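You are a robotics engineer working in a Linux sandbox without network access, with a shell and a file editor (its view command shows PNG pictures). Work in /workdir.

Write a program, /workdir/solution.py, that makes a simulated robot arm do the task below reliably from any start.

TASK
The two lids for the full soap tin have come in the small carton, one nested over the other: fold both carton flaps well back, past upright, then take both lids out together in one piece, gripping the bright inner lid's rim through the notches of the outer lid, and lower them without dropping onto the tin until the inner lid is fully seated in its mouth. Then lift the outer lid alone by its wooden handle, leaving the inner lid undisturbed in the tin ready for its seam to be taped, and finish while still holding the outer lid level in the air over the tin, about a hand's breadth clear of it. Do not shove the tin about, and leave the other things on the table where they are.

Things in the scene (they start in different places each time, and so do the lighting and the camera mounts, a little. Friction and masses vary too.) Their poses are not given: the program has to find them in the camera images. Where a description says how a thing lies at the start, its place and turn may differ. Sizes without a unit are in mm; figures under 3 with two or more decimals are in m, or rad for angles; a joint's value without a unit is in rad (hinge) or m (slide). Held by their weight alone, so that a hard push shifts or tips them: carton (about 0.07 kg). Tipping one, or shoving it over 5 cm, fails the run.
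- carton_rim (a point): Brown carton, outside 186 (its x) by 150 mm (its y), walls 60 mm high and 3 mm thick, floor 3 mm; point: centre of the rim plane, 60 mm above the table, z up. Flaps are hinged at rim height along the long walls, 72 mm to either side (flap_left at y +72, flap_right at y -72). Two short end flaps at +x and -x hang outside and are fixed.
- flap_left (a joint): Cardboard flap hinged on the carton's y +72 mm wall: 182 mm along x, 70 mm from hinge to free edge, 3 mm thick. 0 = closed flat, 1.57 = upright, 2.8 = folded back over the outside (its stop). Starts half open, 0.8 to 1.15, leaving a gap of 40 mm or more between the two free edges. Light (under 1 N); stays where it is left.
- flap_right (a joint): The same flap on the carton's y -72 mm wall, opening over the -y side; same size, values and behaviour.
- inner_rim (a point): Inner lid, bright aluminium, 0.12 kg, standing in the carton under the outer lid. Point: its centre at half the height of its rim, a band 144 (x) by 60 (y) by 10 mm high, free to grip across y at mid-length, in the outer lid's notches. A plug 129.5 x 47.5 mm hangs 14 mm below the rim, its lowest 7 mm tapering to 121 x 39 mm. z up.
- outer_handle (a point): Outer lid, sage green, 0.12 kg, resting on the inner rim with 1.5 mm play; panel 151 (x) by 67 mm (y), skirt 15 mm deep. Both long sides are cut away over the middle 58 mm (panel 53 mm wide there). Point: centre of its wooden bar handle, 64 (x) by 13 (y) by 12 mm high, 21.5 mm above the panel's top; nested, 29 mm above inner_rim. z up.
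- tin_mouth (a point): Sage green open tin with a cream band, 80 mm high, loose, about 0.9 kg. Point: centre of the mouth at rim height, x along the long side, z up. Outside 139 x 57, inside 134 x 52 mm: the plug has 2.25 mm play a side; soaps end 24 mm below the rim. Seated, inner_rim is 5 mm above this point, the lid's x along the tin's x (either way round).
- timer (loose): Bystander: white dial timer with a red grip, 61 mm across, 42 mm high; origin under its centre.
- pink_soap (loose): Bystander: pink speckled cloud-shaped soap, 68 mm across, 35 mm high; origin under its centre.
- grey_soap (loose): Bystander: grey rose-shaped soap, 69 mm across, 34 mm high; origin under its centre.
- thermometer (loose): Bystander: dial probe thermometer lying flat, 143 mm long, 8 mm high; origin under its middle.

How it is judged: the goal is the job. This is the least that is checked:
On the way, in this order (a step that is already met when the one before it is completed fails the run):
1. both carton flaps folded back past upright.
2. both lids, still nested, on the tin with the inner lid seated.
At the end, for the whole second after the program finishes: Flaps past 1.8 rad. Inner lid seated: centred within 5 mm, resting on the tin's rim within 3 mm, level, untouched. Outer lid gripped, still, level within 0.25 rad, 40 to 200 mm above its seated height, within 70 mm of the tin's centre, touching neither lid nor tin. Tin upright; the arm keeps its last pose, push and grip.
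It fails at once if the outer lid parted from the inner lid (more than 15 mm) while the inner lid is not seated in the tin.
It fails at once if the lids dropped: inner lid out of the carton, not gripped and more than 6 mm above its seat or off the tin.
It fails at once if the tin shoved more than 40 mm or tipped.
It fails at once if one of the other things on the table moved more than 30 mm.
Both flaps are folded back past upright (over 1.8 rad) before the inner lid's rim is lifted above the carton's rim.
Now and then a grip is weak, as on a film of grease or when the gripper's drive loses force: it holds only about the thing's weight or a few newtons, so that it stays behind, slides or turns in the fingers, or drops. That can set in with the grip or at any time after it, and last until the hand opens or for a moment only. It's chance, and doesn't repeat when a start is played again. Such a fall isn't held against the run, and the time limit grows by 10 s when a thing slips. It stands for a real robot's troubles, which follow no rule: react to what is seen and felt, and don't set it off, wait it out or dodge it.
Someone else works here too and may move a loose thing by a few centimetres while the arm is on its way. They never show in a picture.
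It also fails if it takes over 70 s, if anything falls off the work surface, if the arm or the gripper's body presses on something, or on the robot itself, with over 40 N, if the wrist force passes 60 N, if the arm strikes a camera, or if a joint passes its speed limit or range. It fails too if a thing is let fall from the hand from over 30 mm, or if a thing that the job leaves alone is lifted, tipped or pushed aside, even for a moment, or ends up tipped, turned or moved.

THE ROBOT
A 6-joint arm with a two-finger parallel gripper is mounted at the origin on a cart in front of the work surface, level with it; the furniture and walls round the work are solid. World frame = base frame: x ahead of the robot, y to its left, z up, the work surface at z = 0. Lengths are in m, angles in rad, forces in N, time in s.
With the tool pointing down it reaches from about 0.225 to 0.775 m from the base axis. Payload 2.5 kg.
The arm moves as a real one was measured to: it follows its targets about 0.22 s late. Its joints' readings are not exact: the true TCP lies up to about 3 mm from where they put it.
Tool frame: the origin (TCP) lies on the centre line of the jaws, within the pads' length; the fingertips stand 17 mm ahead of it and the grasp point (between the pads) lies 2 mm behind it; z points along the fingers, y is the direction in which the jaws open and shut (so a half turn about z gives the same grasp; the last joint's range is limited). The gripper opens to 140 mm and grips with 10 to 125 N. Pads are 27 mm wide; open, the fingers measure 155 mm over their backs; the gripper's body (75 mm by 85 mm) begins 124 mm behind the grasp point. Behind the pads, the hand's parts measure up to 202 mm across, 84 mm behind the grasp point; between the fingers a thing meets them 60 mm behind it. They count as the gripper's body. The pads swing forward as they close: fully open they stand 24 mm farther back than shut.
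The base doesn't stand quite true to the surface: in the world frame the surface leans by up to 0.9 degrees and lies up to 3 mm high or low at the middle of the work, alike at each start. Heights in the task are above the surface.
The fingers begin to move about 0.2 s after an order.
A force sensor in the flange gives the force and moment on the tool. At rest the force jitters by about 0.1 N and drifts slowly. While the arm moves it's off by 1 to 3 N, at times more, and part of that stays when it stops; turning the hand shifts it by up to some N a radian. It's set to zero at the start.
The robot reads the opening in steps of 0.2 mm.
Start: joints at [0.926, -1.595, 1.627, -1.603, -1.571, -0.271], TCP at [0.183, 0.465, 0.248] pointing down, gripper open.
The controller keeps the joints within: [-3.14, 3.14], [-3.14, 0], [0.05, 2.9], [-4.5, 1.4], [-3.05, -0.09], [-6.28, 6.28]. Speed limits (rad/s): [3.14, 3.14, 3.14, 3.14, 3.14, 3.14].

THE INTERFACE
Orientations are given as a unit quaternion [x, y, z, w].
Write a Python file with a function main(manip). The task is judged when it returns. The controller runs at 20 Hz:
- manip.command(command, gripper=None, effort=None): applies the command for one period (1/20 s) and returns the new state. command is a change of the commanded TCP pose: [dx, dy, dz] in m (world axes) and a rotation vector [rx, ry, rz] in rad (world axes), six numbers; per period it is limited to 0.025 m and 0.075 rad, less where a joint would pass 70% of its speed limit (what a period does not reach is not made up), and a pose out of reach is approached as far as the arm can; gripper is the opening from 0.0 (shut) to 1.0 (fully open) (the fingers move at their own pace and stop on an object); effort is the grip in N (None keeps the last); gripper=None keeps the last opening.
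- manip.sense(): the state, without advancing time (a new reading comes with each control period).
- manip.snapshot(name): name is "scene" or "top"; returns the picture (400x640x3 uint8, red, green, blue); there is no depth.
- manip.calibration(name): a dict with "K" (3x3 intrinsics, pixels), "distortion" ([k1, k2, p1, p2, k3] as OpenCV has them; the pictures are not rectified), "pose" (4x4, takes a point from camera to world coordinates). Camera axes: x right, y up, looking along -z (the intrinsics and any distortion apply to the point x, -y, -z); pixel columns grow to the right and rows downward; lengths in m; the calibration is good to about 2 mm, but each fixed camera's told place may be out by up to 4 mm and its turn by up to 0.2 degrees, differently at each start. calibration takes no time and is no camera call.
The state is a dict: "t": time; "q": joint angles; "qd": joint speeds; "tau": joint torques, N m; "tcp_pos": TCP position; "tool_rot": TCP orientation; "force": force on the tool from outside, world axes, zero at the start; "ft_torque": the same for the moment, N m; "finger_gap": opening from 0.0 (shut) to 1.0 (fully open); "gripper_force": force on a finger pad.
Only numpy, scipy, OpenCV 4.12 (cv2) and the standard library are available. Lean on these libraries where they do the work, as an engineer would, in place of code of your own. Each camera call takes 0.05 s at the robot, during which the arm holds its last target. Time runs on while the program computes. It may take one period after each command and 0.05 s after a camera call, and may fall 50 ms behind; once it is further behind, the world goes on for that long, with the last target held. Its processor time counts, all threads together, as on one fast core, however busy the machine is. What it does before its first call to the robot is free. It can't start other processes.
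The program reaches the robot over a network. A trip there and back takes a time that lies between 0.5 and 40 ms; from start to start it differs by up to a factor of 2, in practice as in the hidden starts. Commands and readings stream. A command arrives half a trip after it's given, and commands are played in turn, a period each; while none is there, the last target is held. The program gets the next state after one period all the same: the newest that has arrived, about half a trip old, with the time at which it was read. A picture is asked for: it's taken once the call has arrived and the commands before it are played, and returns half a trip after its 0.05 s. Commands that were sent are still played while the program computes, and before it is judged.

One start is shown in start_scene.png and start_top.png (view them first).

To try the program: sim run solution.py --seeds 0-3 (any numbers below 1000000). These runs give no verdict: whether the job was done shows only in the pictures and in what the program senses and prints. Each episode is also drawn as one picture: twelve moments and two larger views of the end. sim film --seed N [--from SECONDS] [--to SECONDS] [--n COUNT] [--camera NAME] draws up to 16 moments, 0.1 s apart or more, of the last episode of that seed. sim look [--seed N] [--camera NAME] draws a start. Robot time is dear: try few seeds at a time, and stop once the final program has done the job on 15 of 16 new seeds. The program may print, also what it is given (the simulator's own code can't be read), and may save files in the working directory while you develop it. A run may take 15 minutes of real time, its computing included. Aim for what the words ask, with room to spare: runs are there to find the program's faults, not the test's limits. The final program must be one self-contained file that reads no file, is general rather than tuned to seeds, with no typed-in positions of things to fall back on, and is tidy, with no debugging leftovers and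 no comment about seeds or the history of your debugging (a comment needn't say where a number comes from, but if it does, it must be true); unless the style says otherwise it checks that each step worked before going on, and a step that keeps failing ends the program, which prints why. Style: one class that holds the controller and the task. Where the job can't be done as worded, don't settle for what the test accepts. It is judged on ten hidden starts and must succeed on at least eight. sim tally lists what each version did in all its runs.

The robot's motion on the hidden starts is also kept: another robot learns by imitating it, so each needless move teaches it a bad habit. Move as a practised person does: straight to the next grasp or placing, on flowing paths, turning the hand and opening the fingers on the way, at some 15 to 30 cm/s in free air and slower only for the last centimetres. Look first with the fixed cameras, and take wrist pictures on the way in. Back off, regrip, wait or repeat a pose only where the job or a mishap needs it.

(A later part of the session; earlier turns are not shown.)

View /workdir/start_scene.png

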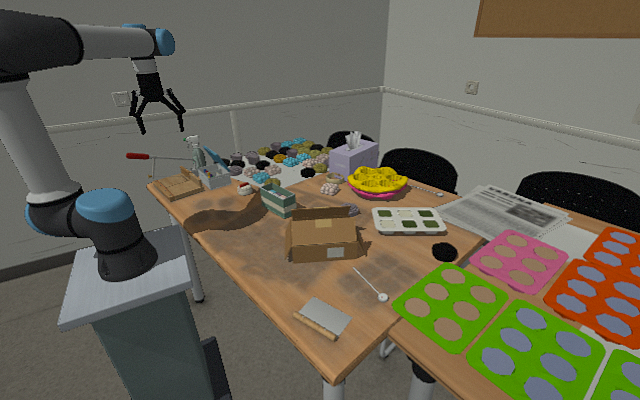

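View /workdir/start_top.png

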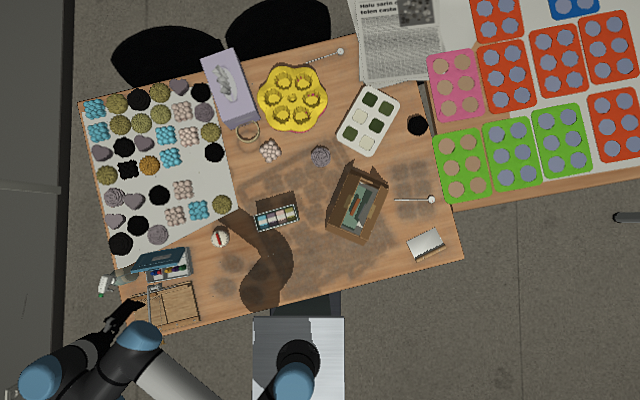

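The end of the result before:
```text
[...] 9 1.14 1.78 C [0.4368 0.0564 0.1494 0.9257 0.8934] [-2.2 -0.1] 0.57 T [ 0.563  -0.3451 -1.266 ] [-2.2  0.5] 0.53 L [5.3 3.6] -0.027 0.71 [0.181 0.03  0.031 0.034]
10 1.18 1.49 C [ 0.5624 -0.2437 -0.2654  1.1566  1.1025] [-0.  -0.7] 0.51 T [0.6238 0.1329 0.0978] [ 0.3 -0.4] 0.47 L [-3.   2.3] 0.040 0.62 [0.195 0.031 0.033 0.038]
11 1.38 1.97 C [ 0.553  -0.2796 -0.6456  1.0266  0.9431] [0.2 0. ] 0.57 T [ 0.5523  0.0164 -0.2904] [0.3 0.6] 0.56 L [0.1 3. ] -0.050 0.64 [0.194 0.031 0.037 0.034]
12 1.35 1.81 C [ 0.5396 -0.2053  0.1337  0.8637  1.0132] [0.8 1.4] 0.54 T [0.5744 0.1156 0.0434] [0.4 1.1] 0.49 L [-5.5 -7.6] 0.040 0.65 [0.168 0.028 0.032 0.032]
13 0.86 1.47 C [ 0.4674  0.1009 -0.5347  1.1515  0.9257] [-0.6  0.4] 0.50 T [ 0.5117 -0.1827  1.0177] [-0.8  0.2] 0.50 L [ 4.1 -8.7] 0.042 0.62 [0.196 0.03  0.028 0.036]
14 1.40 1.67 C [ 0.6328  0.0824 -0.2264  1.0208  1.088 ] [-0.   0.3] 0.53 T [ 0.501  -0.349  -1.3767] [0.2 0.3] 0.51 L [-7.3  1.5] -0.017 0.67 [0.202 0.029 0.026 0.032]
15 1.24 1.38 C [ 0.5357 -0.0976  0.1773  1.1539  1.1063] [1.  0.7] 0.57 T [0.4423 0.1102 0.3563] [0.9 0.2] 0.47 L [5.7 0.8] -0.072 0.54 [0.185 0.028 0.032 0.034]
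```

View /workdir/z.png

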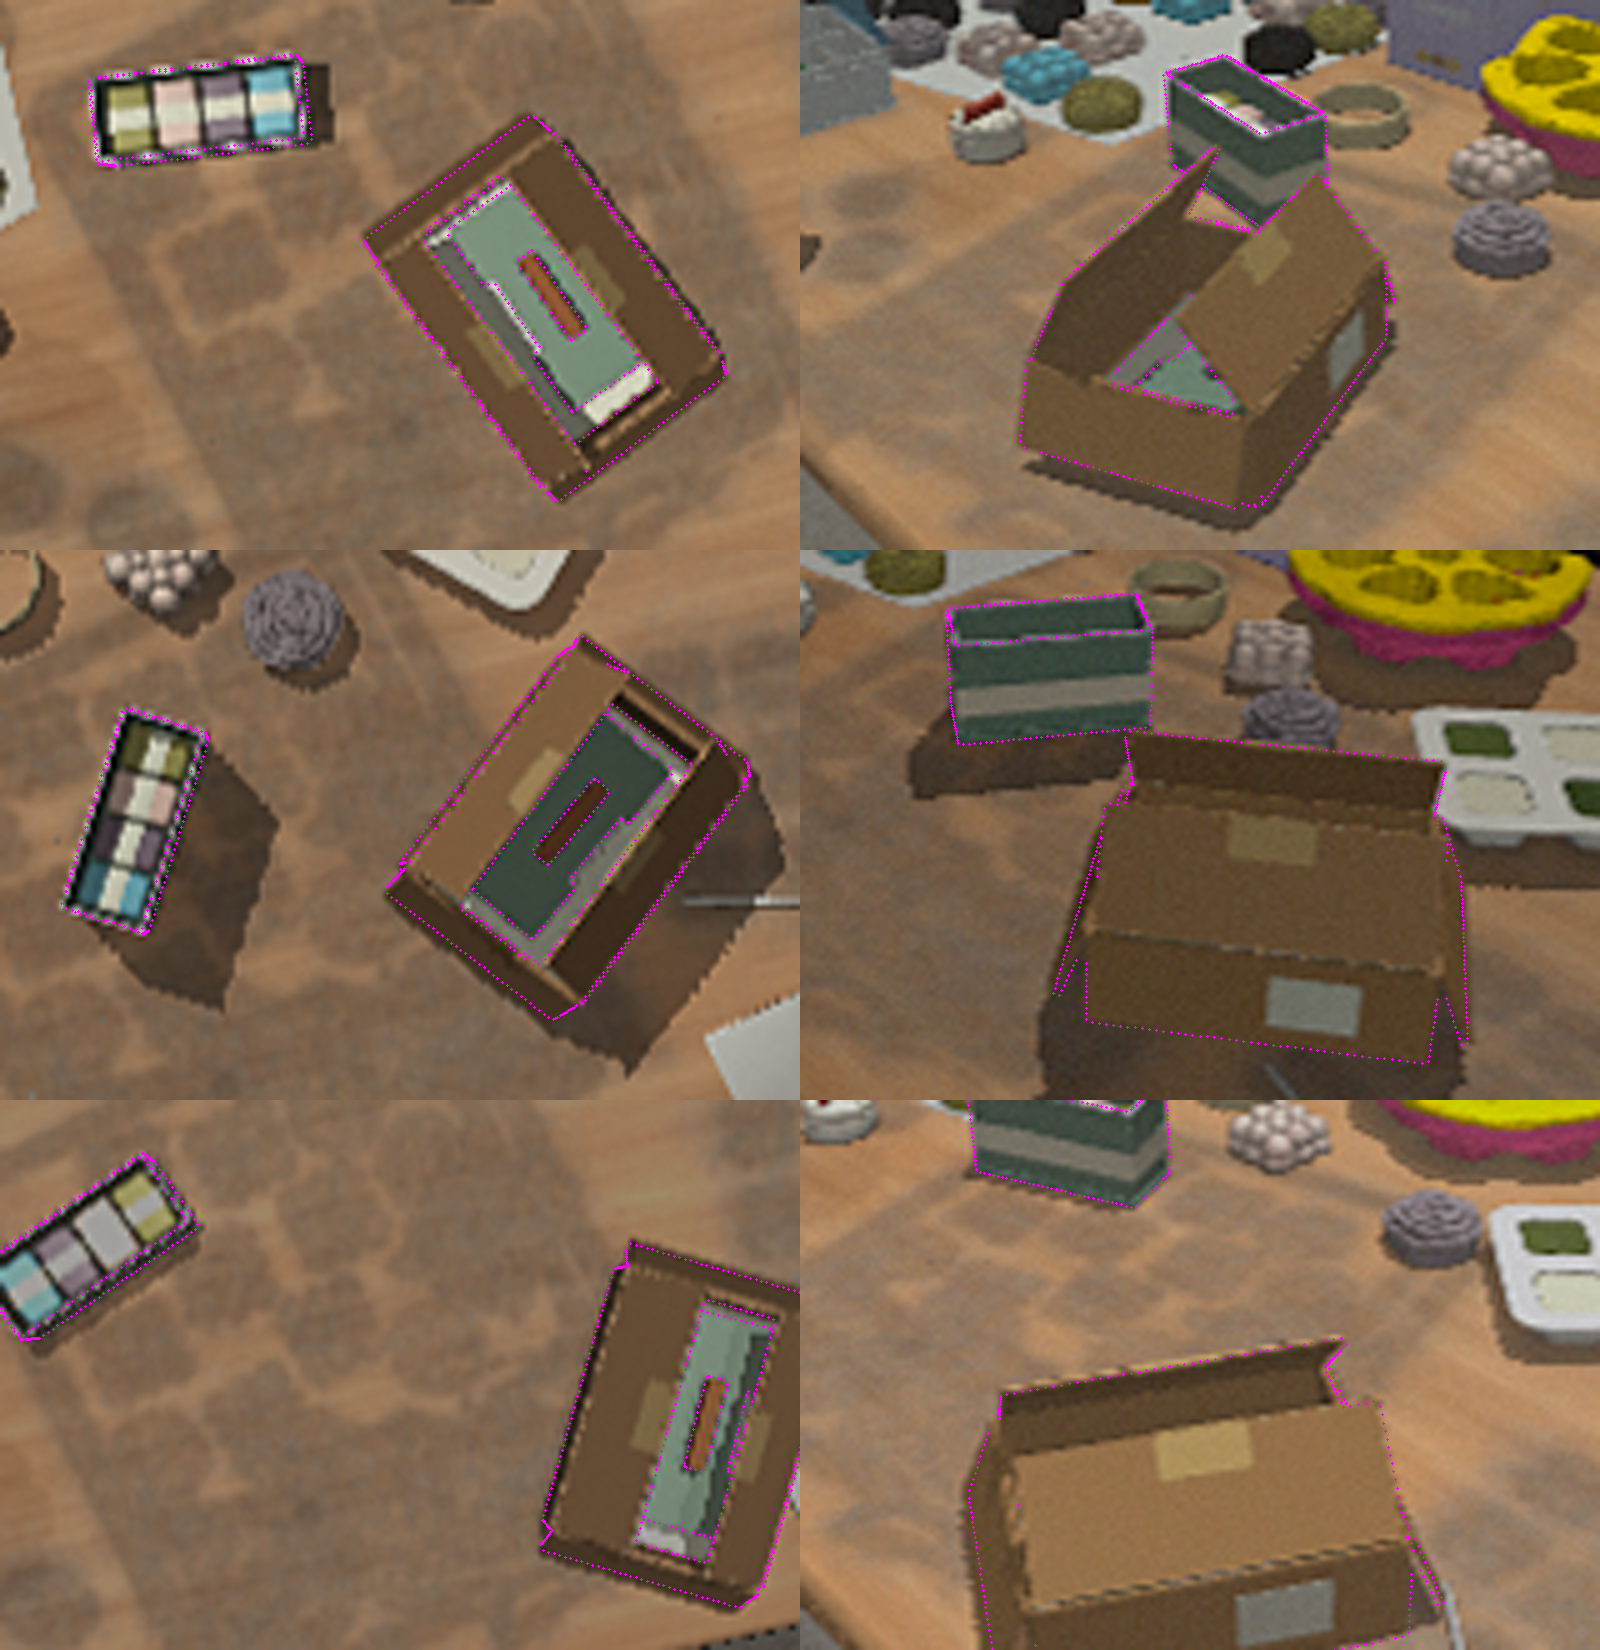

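```bash
cd /workdir; cat vis.py > probe.py; cat >> probe.py <<'E'
import pickle
from scipy.ndimage import convolve1d
def main(m):
    np.set_printoptions(precision=4,suppress=True,linewidth=200)
    cal={n:m.calibration(n) for n in('top','scene')}
    v=make_view(m.snapshot('top'),cal['top'])
    lid,_=survey(v,0.04,LID_TEMPLATE); tin,_=survey(v,0.08,TIN_TEMPLATE,lid)
    s=m.sense(); log=[]; pics=[]
    cur=np.r_[s['tcp_pos'],0.]; R0=Rotation.from_quat(s['tool_rot'])
    def step(p,g=None):
        nonlocal cur,s
        d=p-cur; s=m.command([*d[:3],0,0,d[3]],g,30); cur=p.copy(); log.append((cur.copy(),g,s))
    def go(pts,sp=0.25,g=None):
        P=np.array([cur]+[np.r_[p] for p in pts]); T=np.r_[0,np.cumsum(np.maximum(np.linalg.norm(np.diff(P[:,:3],axis=0),axis=1)/sp,np.abs(np.diff(P[:,3]))/1.2)+1e-3)]
        t=np.arange(-.2,T[-1]+.25,.05); X=np.array([np.interp(t,T,P[:,i]) for i in range(4)]).T
        w=np.hanning(9); X=convolve1d(X,w/w.sum(),axis=0,mode='nearest')
        for p in X: step(p,g)
    def wait(n,g=None):
        for _ in range(n): step(cur,g)
    def touch(x,y,g,z0):
        go([[x,y,.18,0],[x,y,z0,0]],g=g); wait(6); f0=s['force'][2]
        while s['force'][2]-f0<3 and cur[2]>-.03: step(cur-[0,0,.0005,0])
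        z1=s['tcp_pos'][2]; wait(6); print('touch',g,s['tcp_pos'],'z1 %.4f cmd %.4f F %.1f'%(z1,cur[2],s['force'][2]-f0),s['finger_gap'])
        pics.append((s,m.snapshot('top'),m.snapshot('scene')))
    C=[(x,y) for x in (.36,.42,.5,.58,.63) for y in (.2,.1,0,-.1,-.2,-.3)]
    ok=[]
    for c in C:
        P=np.array([[c[0]+a,c[1]+b,0] for a in np.linspace(-.04,.04,17) for b in np.linspace(-.055,.055,21)])
        w=sample(v.planes[WARM],project(v.cal,P)[None])
        if w.min()>.25 and np.hypot(*(lid[:2]-c))>.19 and np.hypot(*(tin[:2]-c))>.16: ok.append(c)
    ok=np.array(ok); print(ok.tolist())
    sel=[]
    for d in ((0,1),(1,-.1),(-1,0.1),(-.1,-1)):
        c=tuple(ok[np.argmax(ok@d)])
        if c not in sel: sel.append(c)
    go([[*sel[0],.22,0]],g=0.)
    for i,c in enumerate(sel):
        touch(*c,0.,.03)
        if i==len(sel)-1:
            for g in (13/140,60/140,):
                go([[*c,.028,0]]); wait(14,g); f0=s['force'][2]
                while s['force'][2]-f0<3 and cur[2]>-.03: step(cur-[0,0,.0005,0])
                z1=s['tcp_pos'][2]; wait(6); print('touch',g,s['tcp_pos'],'z1 %.4f cmd %.4f F %.1f'%(z1,cur[2],s['force'][2]-f0),s['finger_gap'])
        go([[*c,.18,0]])
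    for g in (1.,.6,0.):
        wait(30,g); pics.append((s,m.snapshot('top'),m.snapshot('scene')))
    k="%05d"%(abs(cal["top"]["pose"][0,3])*1e6%1e5)
    pickle.dump(dict(log=log,pics=pics,cal=cal),open(f"data/p{k}.pkl","wb")); print(k)
E
time sim run probe.py --seeds 8-9; ls pics
```

```text
seed 8: stopped at 5.03 s: the force at the wrist passed 60 N (5.03 s)
  peaks (forces smoothed over 0.04 s; joint_speed as a share of its limit): {'wrist_N': 60.35, 'joint_speed': 0.24}
  printed:
    [[0.36, 0.2], [0.36, 0.1], [0.36, 0.0], [0.36, -0.1], [0.42, 0.0], [0.63, -0.1]]
seed 9: stopped at 17.20 s: the force at the wrist passed 60 N (17.2 s, 0.06 s of it while the program computed)
  peaks (forces smoothed over 0.04 s; joint_speed as a share of its limit): {'wrist_N': 60.61, 'joint_speed': 0.23}
  printed:
    [[0.36, -0.2], [0.36, -0.3], [0.42, -0.2], [0.58, -0.1], [0.63, -0.1]]
    touch 0.0 [ 0.5802 -0.1001  0.0158] z1 0.0160 cmd 0.0135 F 40.2 0.0
    touch 0.0 [ 0.6302 -0.1001  0.0154] z1 0.0157 cmd 0.0130 F 37.0 0.0
seed 8 drawn, picture: /workdir/pics/film_20_8.png
seed 9 drawn, picture: /workdir/pics/film_20_9.png
2 run
film_20_8.png
film_20_9.png
look_1.png

real	0m47.086s
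user	0m0.037s
sys	0m0.014s
```

View /workdir/pics/film_20_8.png

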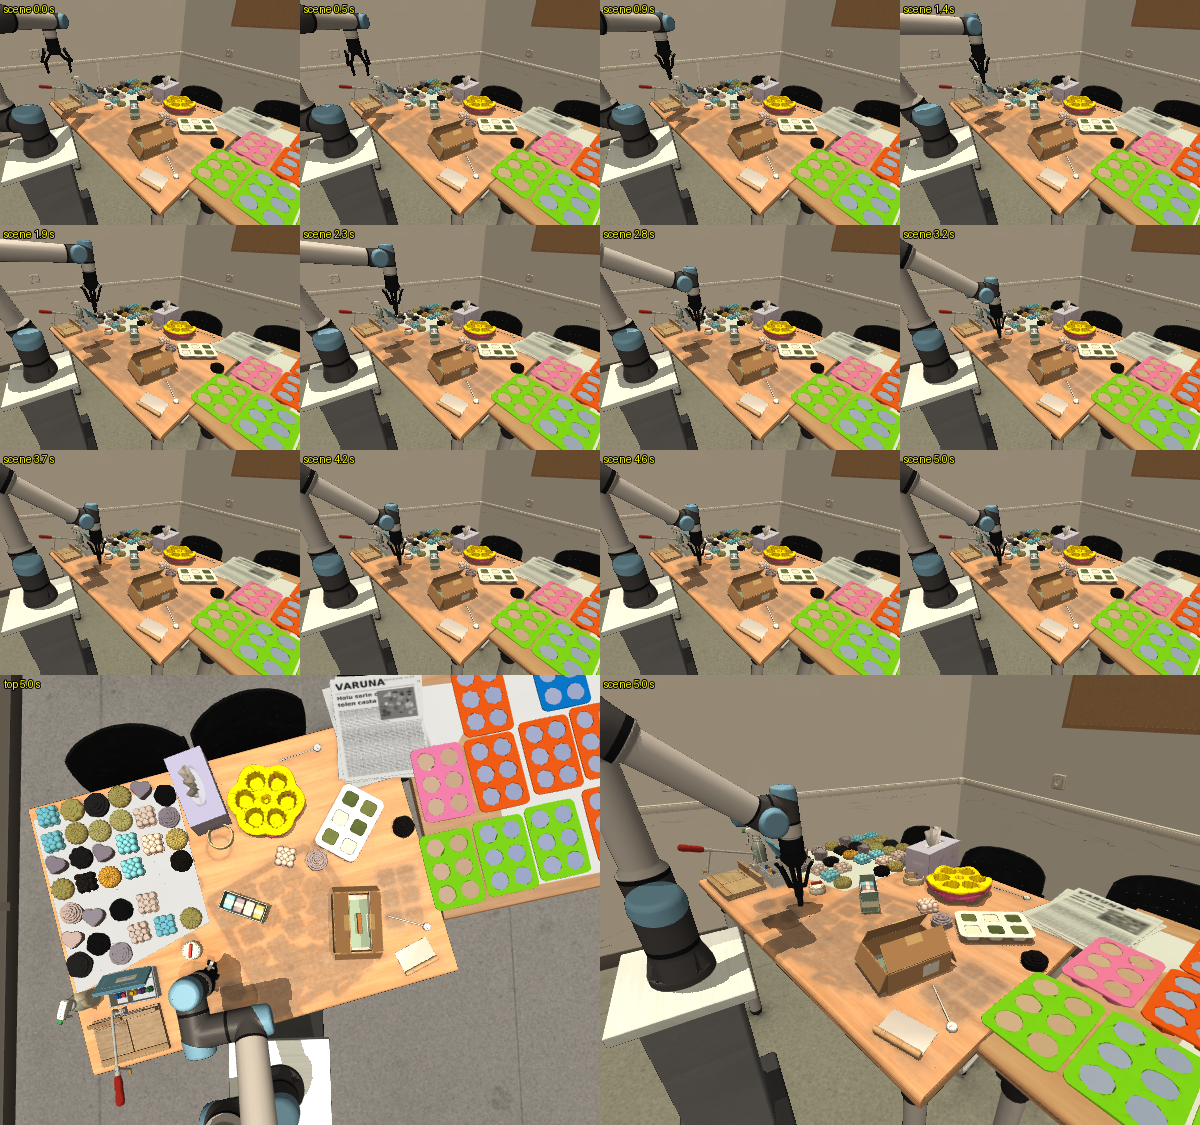

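```bash
cd /workdir; python3 - <<'E'
t=open('probe.py').read()
t=t.replace("""        while s['force'][2]-f0<3 and cur[2]>-.03: step(cur-[0,0,.0005,0])
        z1=s['tcp_pos'][2]; wait(6); print('touch',g,s['tcp_pos'],'z1 %.4f cmd %.4f F %.1f'%(z1,cur[2],s['force'][2]-f0),s['finger_gap'])
        pics""","""        feel(g)
        pics""")
t=t.replace("""                while s['force'][2]-f0<3 and cur[2]>-.03: step(cur-[0,0,.0005,0])
                z1=s['tcp_pos'][2]; wait(6); print('touch',g,s['tcp_pos'],'z1 %.4f cmd %.4f F %.1f'%(z1,cur[2],s['force'][2]-f0),s['finger_gap'])
""","                feel(g)\n")
t=t.replace("    def touch(","""    def feel(g):
        f0=s['force'][2]
        while s['force'][2]-f0<2.5 and cur[2]>-.03: step(cur-[0,0,.0003,0])
        z1=s['tcp_pos'][2]; F=[s['force'][2]-f0]; step(np.r_[cur[:2],z1+.001,0])
        for _ in range(7): F.append(s['force'][2]-f0); wait(1)
        print('touch %.2f'%g,s['tcp_pos'],'z1 %.4f'%z1,np.round(F,1),s['finger_gap'])
    def touch(""").replace("touch(*c,0.,.03)","touch(*c,0.,.024)").replace("[[*c,.028,0]]","[[*c,.019,0]]").replace("[x,y,.18,0],[x,y,z0,0]]","[x,y,.18,0],[x,y,z0,0]]")
open('probe.py','w').write(t)
E
time sim run probe.py --seeds 7-9
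```

```text
seed 7: ran (31.22 s, 0.07 s of it while the program computed)
  peaks (forces smoothed over 0.04 s; joint_speed as a share of its limit): {'wrist_N': 14.41, 'joint_speed': 0.19}
  printed:
    [[0.58, 0.0], [0.58, -0.1], [0.63, 0.1], [0.63, 0.0], [0.63, -0.1], [0.63, -0.2], [0.63, -0.3]]
    touch 0.00 [0.63   0.1    0.0163] z1 0.0154 [4.  8.2 8.2 2.2 0.5 0.4 0.6 0.9] 0.0
    touch 0.00 [ 0.63  -0.3    0.017] z1 0.0162 [ 6.   9.8  9.   3.1 -0.4 -0.4  0.   0. ] 0.0
    touch 0.00 [ 0.58   -0.      0.0167] z1 0.0159 [ 8.9 13.5 12.7  4.2  0.4  0.2  0.1  0.3] 0.0
    touch 0.09 [ 0.58   -0.      0.0168] z1 0.0160 [ 9.7 14.9 14.   5.4  0.7  0.8  0.8  0.8] 0.093
    touch 0.43 [0.58   0.     0.0139] z1 0.0131 [ 3.2  9.7  9.6  2.1 -0.2  0.2 -0.1 -0.2] 0.42846428571428563
    37019
seed 8: ran (28.92 s, 0.06 s of it while the program computed)
  peaks (forces smoothed over 0.04 s; joint_speed as a share of its limit): {'wrist_N': 32.03, 'joint_speed': 0.24}
  printed:
    [[0.36, 0.2], [0.36, 0.1], [0.36, 0.0], [0.36, -0.1], [0.42, 0.0], [0.63, -0.1]]
    touch 0.00 [0.36   0.2    0.0179] z1 0.0171 [15.5 25.5 28.5 12.5  1.2  0.1 -0.1 -0.2] 0.0
    touch 0.00 [ 0.63   -0.1     0.0166] z1 0.0158 [ 5.5  8.5  9.7  3.1  0.1  0.1 -0.1 -0.2] 0.0
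    touch 0.00 [ 0.36   -0.1     0.0185] z1 0.0177 [16.3 27.8 31.8 13.6  1.2 -0.2 -0.5 -0.5] 0.0
    touch 0.09 [ 0.36   -0.1     0.0187] z1 0.0180 [ 7.9 19.  23.3  9.3 -0.2 -0.1  0.1  0. ] 0.093
    touch 0.43 [ 0.36   -0.1     0.0158] z1 0.0150 [ 8.1 21.1 25.8 10.7  0.6  0.1  0.3  0.1] 0.42846428571428563
    09849
seed 9: ran (33.79 s, 0.05 s of it while the program computed)
  peaks (forces smoothed over 0.04 s; joint_speed as a share of its limit): {'wrist_N': 23.34, 'joint_speed': 0.23}
  printed:
    [[0.36, -0.2], [0.36, -0.3], [0.42, -0.2], [0.58, -0.1], [0.63, -0.1]]
    touch 0.00 [ 0.58   -0.1     0.0169] z1 0.0161 [ 4.8  9.4 10.4  2.9 -0.7 -0.9 -0.9 -0.5] 0.0
    touch 0.00 [ 0.63   -0.1     0.0166] z1 0.0158 [ 4.9  8.2  9.6  3.1  0.1 -0.4 -0.2 -0.3] 0.0
    touch 0.00 [ 0.36   -0.2     0.0187] z1 0.0179 [ 8.4 19.5 23.1  8.6 -0.2 -0.3 -0.2 -0.2] 0.0
    touch 0.00 [ 0.36   -0.3     0.0188] z1 0.0181 [13.2 20.9 23.1  9.8  1.1  0.2  0.3 -0.1] 0.0
    touch 0.09 [ 0.36  -0.3    0.019] z1 0.0183 [ 8.1 15.2 17.4  6.2 -0.2 -0.3 -0.1 -0.1] 0.093
    touch 0.43 [ 0.36   -0.3     0.0161] z1 0.0153 [ 7.1 15.6 18.3  7.  -0.1 -0.   0.2  0.2] 0.42846428571428563
    07317
seed 7 drawn, picture: /workdir/pics/film_23_7.png
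seed 8 drawn, picture: /workdir/pics/film_23_8.png
seed 9 drawn, picture: /workdir/pics/film_23_9.png
3 run

real	1m22.476s
user	0m0.038s
sys	0m0.016s
```

```bash
cd /workdir; cat > an.py <<'E'
import pickle,numpy as np,cv2
np.set_printoptions(precision=4,suppress=True,linewidth=200)
d=pickle.load(open('data/p37019.pkl','rb'));L=d['log']
for c,g,s in L[:100:2]+L[-90::2]: print('%.2f'%s['t'],c[:3],s['tcp_pos'],g,'%.1f'%(s['finger_gap']*140),s['force'].round(1),s['gripper_force'])
print(d['pics'][-1][0])
o=[]
for s,t,sc in d['pics']: o.append(np.hstack([cv2.resize(t[60:300,190:450],None,fx=1.5,fy=1.5),cv2.resize(sc[40:280,220:480],None,fx=1.5,fy=1.5)]))
cv2.imwrite('z.png',np.vstack([np.hstack(o[i:i+2]) for i in (0,2,4)])[...,::-1])
E
python3 an.py
```

View /workdir/z.png

```text
0.17 [0.1826 0.4655 0.2482] [0.1826 0.4655 0.2482] 0.0 140.0 [-0.1 -0.1  0. ] 0.0
0.28 [0.1829 0.4652 0.2482] [0.1826 0.4655 0.2482] 0.0 140.0 [-0.1 -0.2  0.1] 0.0
0.38 [0.1881 0.461  0.2478] [0.1827 0.4654 0.2482] 0.0 132.1 [ 0.   0.2 -0.7] 0.0
0.47 [0.2023 0.4494 0.247 ] [0.1845 0.4639 0.2481] 0.0 107.3 [-1.2  1.1 -0.2] 0.0
0.57 [0.2212 0.4339 0.2458] [0.191  0.4587 0.2476] 0.0 82.3 [-1.5  0.7  0.3] 0.0
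0.68 [0.2406 0.4181 0.2445] [0.2033 0.449  0.2469] 0.0 57.2 [-1.6  1.3 -0.4] 0.0
0.78 [0.2599 0.4023 0.2433] [0.2195 0.4361 0.2459] 0.0 32.2 [-0.7  0.2 -0.2] 0.0
0.88 [0.2792 0.3865 0.2421] [0.2376 0.4216 0.2448] 0.0 7.3 [-0.6  1.3 -0.6] 0.0
0.97 [0.2986 0.3707 0.2409] [0.2564 0.4065 0.2437] 0.0 0.0 [-0.5 -0.4  0.2] 0.0
1.07 [0.3179 0.355  0.2397] [0.2755 0.3909 0.2424] 0.0 0.0 [-0.8 -0.  -0.8] 0.0
1.18 [0.3372 0.3392 0.2385] [0.2947 0.3753 0.2412] 0.0 0.0 [-0.3 -0.1 -0. ] 0.0
1.27 [0.3565 0.3234 0.2372] [0.3139 0.3596 0.24  ] 0.0 0.0 [0.4 0.5 0.2] 0.0
1.38 [0.3759 0.3076 0.236 ] [0.3332 0.3439 0.2388] 0.0 0.0 [-0.7 -0.4 -0.3] 0.0
1.48 [0.3952 0.2918 0.2348] [0.3525 0.3281 0.2375] 0.0 0.0 [-0.2  0.8  0.1] 0.0
1.57 [0.4145 0.276  0.2336] [0.3718 0.3123 0.2364] 0.0 0.0 [-0.2 -1.  -0.3] 0.0
1.68 [0.4339 0.2602 0.2324] [0.3911 0.2966 0.2352] 0.0 0.0 [-1.8 -1.   0.7] 0.0
1.77 [0.4532 0.2444 0.2311] [0.4104 0.2808 0.234 ] 0.0 0.0 [ 0.1 -1.   0.4] 0.0
1.88 [0.4725 0.2286 0.2299] [0.4297 0.265  0.2328] 0.0 0.0 [-1.1  0.2 -0.9] 0.0
1.98 [0.4919 0.2128 0.2287] [0.449  0.2492 0.2316] 0.0 0.0 [ 1.   0.5 -0.4] 0.0
2.08 [0.5112 0.1971 0.2275] [0.4683 0.2334 0.2304] 0.0 0.0 [ 0.4  0.5 -0. ] 0.0
2.17 [0.5305 0.1813 0.2263] [0.4876 0.2176 0.2292] 0.0 0.0 [-0.5  0.3 -0.8] 0.0
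2.27 [0.5498 0.1655 0.2251] [0.507  0.2018 0.2281] 0.0 0.0 [-0.9  0.8  0.2] 0.0
2.38 [0.5692 0.1497 0.2238] [0.5263 0.186  0.2269] 0.0 0.0 [ 0.2  1.2 -0.8] 0.0
2.48 [0.5885 0.1339 0.2226] [0.5456 0.1702 0.2257] 0.0 0.0 [-0.3  0.7  0.6] 0.0
2.58 [0.6076 0.1183 0.2214] [0.5649 0.1544 0.2245] 0.0 0.0 [-1.4 -0.3  0.8] 0.0
2.67 [0.6227 0.106  0.2205] [0.5842 0.1386 0.2234] 0.0 0.0 [-0.5 -0.1  1. ] 0.0
2.77 [0.6292 0.1007 0.2201] [0.602  0.1239 0.2222] 0.0 0.0 [ 1.  -0.3  0.2] 0.0
2.88 [0.63 0.1  0.22] [0.6156 0.1124 0.2211] 0.0 0.0 [ 0.3 -0.4 -0.2] 0.0
2.98 [0.63 0.1  0.22] [0.6235 0.1056 0.2204] 0.0 0.0 [-0.3 -0.4 -0.1] 0.0
3.08 [0.63   0.1    0.2195] [0.6272 0.1024 0.2201] 0.0 0.0 [ 0.1 -0.3 -0.8] 0.0
3.17 [0.63   0.1    0.2129] [0.6289 0.101  0.2199] 0.0 0.0 [ 0.5  0.1 -0. ] 0.0
3.27 [0.63   0.1    0.1947] [0.6296 0.1004 0.2176] 0.0 0.0 [ 0.4 -0.4  0.6] 0.0
3.38 [0.63   0.1    0.1702] [0.6302 0.1002 0.2095] 0.0 0.0 [ 0.1 -0.3  2.3] 0.0
3.48 [0.63   0.1    0.1453] [0.6305 0.1    0.1939] 0.0 0.0 [-0.2  0.1  0.8] 0.0
3.58 [0.63   0.1    0.1203] [0.6308 0.1    0.1731] 0.0 0.0 [-0.7  1.3 -0.1] 0.0
3.67 [0.63   0.1    0.0954] [0.631  0.1    0.1499] 0.0 0.0 [-0.2  0.1 -0.3] 0.0
3.77 [0.63   0.1    0.0704] [0.6311 0.1    0.1257] 0.0 0.0 [ 0.  -0.2 -0.1] 0.0
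3.88 [0.63   0.1    0.0465] [0.6311 0.0999 0.101 ] 0.0 0.0 [-0.2  0.2  0.6] 0.0
3.98 [0.63   0.1    0.0298] [0.631  0.1    0.0765] 0.0 0.0 [ 0.7 -0.7 -0.1] 0.0
4.08 [0.63   0.1    0.0243] [0.6307 0.1    0.0545] 0.0 0.0 [ 0.   0.3 -0.8] 0.0
4.17 [0.63  0.1   0.024] [0.6303 0.1    0.0389] 0.0 0.0 [-0.3 -0.9 -0.4] 0.0
4.28 [0.63  0.1   0.024] [0.63   0.1    0.0305] None 0.0 [ 0.4 -0.3 -0.6] 0.0
4.38 [0.63  0.1   0.024] [0.63   0.1    0.0267] None 0.0 [ 0.3 -0.1  0.4] 0.0
4.47 [0.63  0.1   0.024] [0.63   0.1    0.0251] None 0.0 [ 0.7  0.2 -0. ] 0.0
4.58 [0.63   0.1    0.0234] [0.63   0.1    0.0244] None 0.0 [0.2 0.5 0.6] 0.0
4.67 [0.63   0.1    0.0228] [0.63  0.1   0.024] None 0.0 [0.1 0.6 0.6] 0.0
4.78 [0.63   0.1    0.0222] [0.63   0.1    0.0235] None 0.0 [0.  0.3 0.7] 0.0
4.88 [0.63   0.1    0.0216] [0.63   0.1    0.0229] None 0.0 [-0.1  0.3  0.8] 0.0
4.97 [0.63  0.1   0.021] [0.63   0.1    0.0223] None 0.0 [0.2 0.  0.8] 0.0
5.08 [0.63   0.1    0.0204] [0.63   0.1    0.0217] None 0.0 [0.1 0.3 1.1] 0.0
25.10 [0.58 0.   0.18] [ 0.5806 -0.0001  0.1715] 1.0 60.0 [ 0.2 -0.   0.4] 0.0
25.20 [0.58 0.   0.18] [ 0.5803 -0.0001  0.1764] 1.0 60.0 [0.2 0.1 0. ] 0.0
25.30 [0.58 0.   0.18] [ 0.5801 -0.      0.1785] 1.0 67.9 [-0.  -0.2  0.2] 0.0
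25.40 [0.58 0.   0.18] [ 0.58   -0.      0.1794] 1.0 92.8 [ 0.3 -0.   0.6] 0.0
25.50 [0.58 0.   0.18] [ 0.58   -0.      0.1797] 1.0 117.8 [ 0.1 -0.   0.8] 0.0
25.60 [0.58 0.   0.18] [0.58   0.     0.1799] 1.0 139.3 [-0.  -0.1  0.7] 0.0
25.70 [0.58 0.   0.18] [0.58 0.   0.18] 1.0 140.0 [ 0.1 -0.2  0.8] 0.0
25.80 [0.58 0.   0.18] [0.58 0.   0.18] 1.0 140.0 [0.  0.1 0.8] 0.0
25.90 [0.58 0.   0.18] [0.58 0.   0.18] 1.0 140.0 [-0.1 -0.   0.5] 0.0
26.00 [0.58 0.   0.18] [0.58 0.   0.18] 1.0 140.0 [ 0.  -0.2  0.4] 0.0
26.10 [0.58 0.   0.18] [0.58 0.   0.18] 1.0 140.0 [ 0.1 -0.1  0.6] 0.0
26.20 [0.58 0.   0.18] [0.58 0.   0.18] 1.0 140.0 [ 0.1 -0.   0.4] 0.0
26.30 [0.58 0.   0.18] [0.58 0.   0.18] 1.0 140.0 [-0.1 -0.2  0.3] 0.0
26.40 [0.58 0.   0.18] [0.58 0.   0.18] 1.0 140.0 [ 0.1 -0.2  0.3] 0.0
26.50 [0.58 0.   0.18] [0.58 0.   0.18] 1.0 140.0 [ 0.1 -0.3  0.5] 0.0
26.73 [0.58 0.   0.18] [0.58 0.   0.18] 0.6 140.0 [ 0.1 -0.   0.5] 0.0
26.82 [0.58 0.   0.18] [0.58 0.   0.18] 0.6 140.0 [-0.1  0.2  0.3] 0.0
26.93 [0.58 0.   0.18] [0.58 0.   0.18] 0.6 132.1 [ 0.1 -0.  -0. ] 0.0
27.02 [0.58 0.   0.18] [ 0.58 -0.    0.18] 0.6 107.3 [ 0.2 -0.3  0.4] 0.0
27.12 [0.58 0.   0.18] [0.58 0.   0.18] 0.6 84.8 [-0.1 -0.3  0.5] 0.0
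27.23 [0.58 0.   0.18] [0.58 0.   0.18] 0.6 84.0 [-0.1 -0.2  0.4] 0.0
27.32 [0.58 0.   0.18] [0.58 0.   0.18] 0.6 84.0 [ 0.  -0.   0.4] 0.0
27.43 [0.58 0.   0.18] [0.58 0.   0.18] 0.6 84.0 [-0.1 -0.2  0.4] 0.0
27.52 [0.58 0.   0.18] [0.58 0.   0.18] 0.6 84.0 [ 0.2 -0.2  0.4] 0.0
27.62 [0.58 0.   0.18] [0.58 0.   0.18] 0.6 84.0 [-0.1 -0.3  0.5] 0.0
27.73 [0.58 0.   0.18] [0.58 0.   0.18] 0.6 84.0 [-0.2 -0.2  0.1] 0.0
27.82 [0.58 0.   0.18] [ 0.58 -0.    0.18] 0.6 84.0 [-0.1 -0.1  0.4] 0.0
27.93 [0.58 0.   0.18] [0.58 0.   0.18] 0.6 84.0 [-0.2 -0.2  0.5] 0.0
28.02 [0.58 0.   0.18] [0.58 0.   0.18] 0.6 84.0 [-0.  -0.1  0.3] 0.0
28.12 [0.58 0.   0.18] [0.58 0.   0.18] 0.6 84.0 [ 0.  -0.4  0.4] 0.0
28.35 [0.58 0.   0.18] [0.58 0.   0.18] 0.0 84.0 [ 0.1 -0.1  0.4] 0.0
28.45 [0.58 0.   0.18] [0.58 0.   0.18] 0.0 84.0 [-0.3 -0.2  0.6] 0.0
28.55 [0.58 0.   0.18] [0.58 0.   0.18] 0.0 76.1 [-0.1 -0.1  0.2] 0.0
28.65 [0.58 0.   0.18] [0.58 0.   0.18] 0.0 51.3 [-0.1 -0.1  0.6] 0.0
28.75 [0.58 0.   0.18] [0.58 0.   0.18] 0.0 26.2 [-0.  -0.2  0.5] 0.0
28.85 [0.58 0.   0.18] [0.58 0.   0.18] 0.0 1.9 [-0.2  0.1  0.3] 0.0
28.95 [0.58 0.   0.18] [0.58 0.   0.18] 0.0 0.0 [ 0.1 -0.1  0.4] 0.0
29.05 [0.58 0.   0.18] [0.58 0.   0.18] 0.0 0.0 [-0.3 -0.1  0.7] 0.0
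29.15 [0.58 0.   0.18] [0.58 0.   0.18] 0.0 0.0 [-0.  -0.1  0.2] 0.0
29.25 [0.58 0.   0.18] [0.58 0.   0.18] 0.0 0.0 [ 0.2 -0.3  0.4] 0.0
29.35 [0.58 0.   0.18] [0.58 0.   0.18] 0.0 0.0 [0.  0.1 0.4] 0.0
29.45 [0.58 0.   0.18] [0.58 0.   0.18] 0.0 0.0 [ 0.  -0.   0.5] 0.0
29.55 [0.58 0.   0.18] [0.58 0.   0.18] 0.0 0.0 [ 0.2 -0.1  0.4] 0.0
29.65 [0.58 0.   0.18] [0.58 0.   0.18] 0.0 0.0 [-0.2 -0.1  0.5] 0.0
29.75 [0.58 0.   0.18] [0.58 0.   0.18] 0.0 0.0 [-0.1  0.   0.2] 0.0
{'t': 29.8, 'q': array([-0.2331, -1.3832,  1.5722, -1.7599, -1.5708, -1.4301]), 'qd': array([ 0.0005,  0.0001, -0.0002, -0.0003,  0.0002, -0.0001]), 'tau': array([ -0.0073, -31.4993, -23.3803,  -2.6542,   0.0102,   0.0063]), 'tcp_pos': array([0.58, 0.  , 0.18]), 'tool_rot': array([ 0.8262,  0.5634,  0.    , -0.    ]), 'force': array([-0.0238, -0.119 ,  0.4759]), 'ft_torque': array([-0.0029, -0.0015,  0.0052]), 'gripper_force': 0.0, 'finger_gap': 0.0}
```

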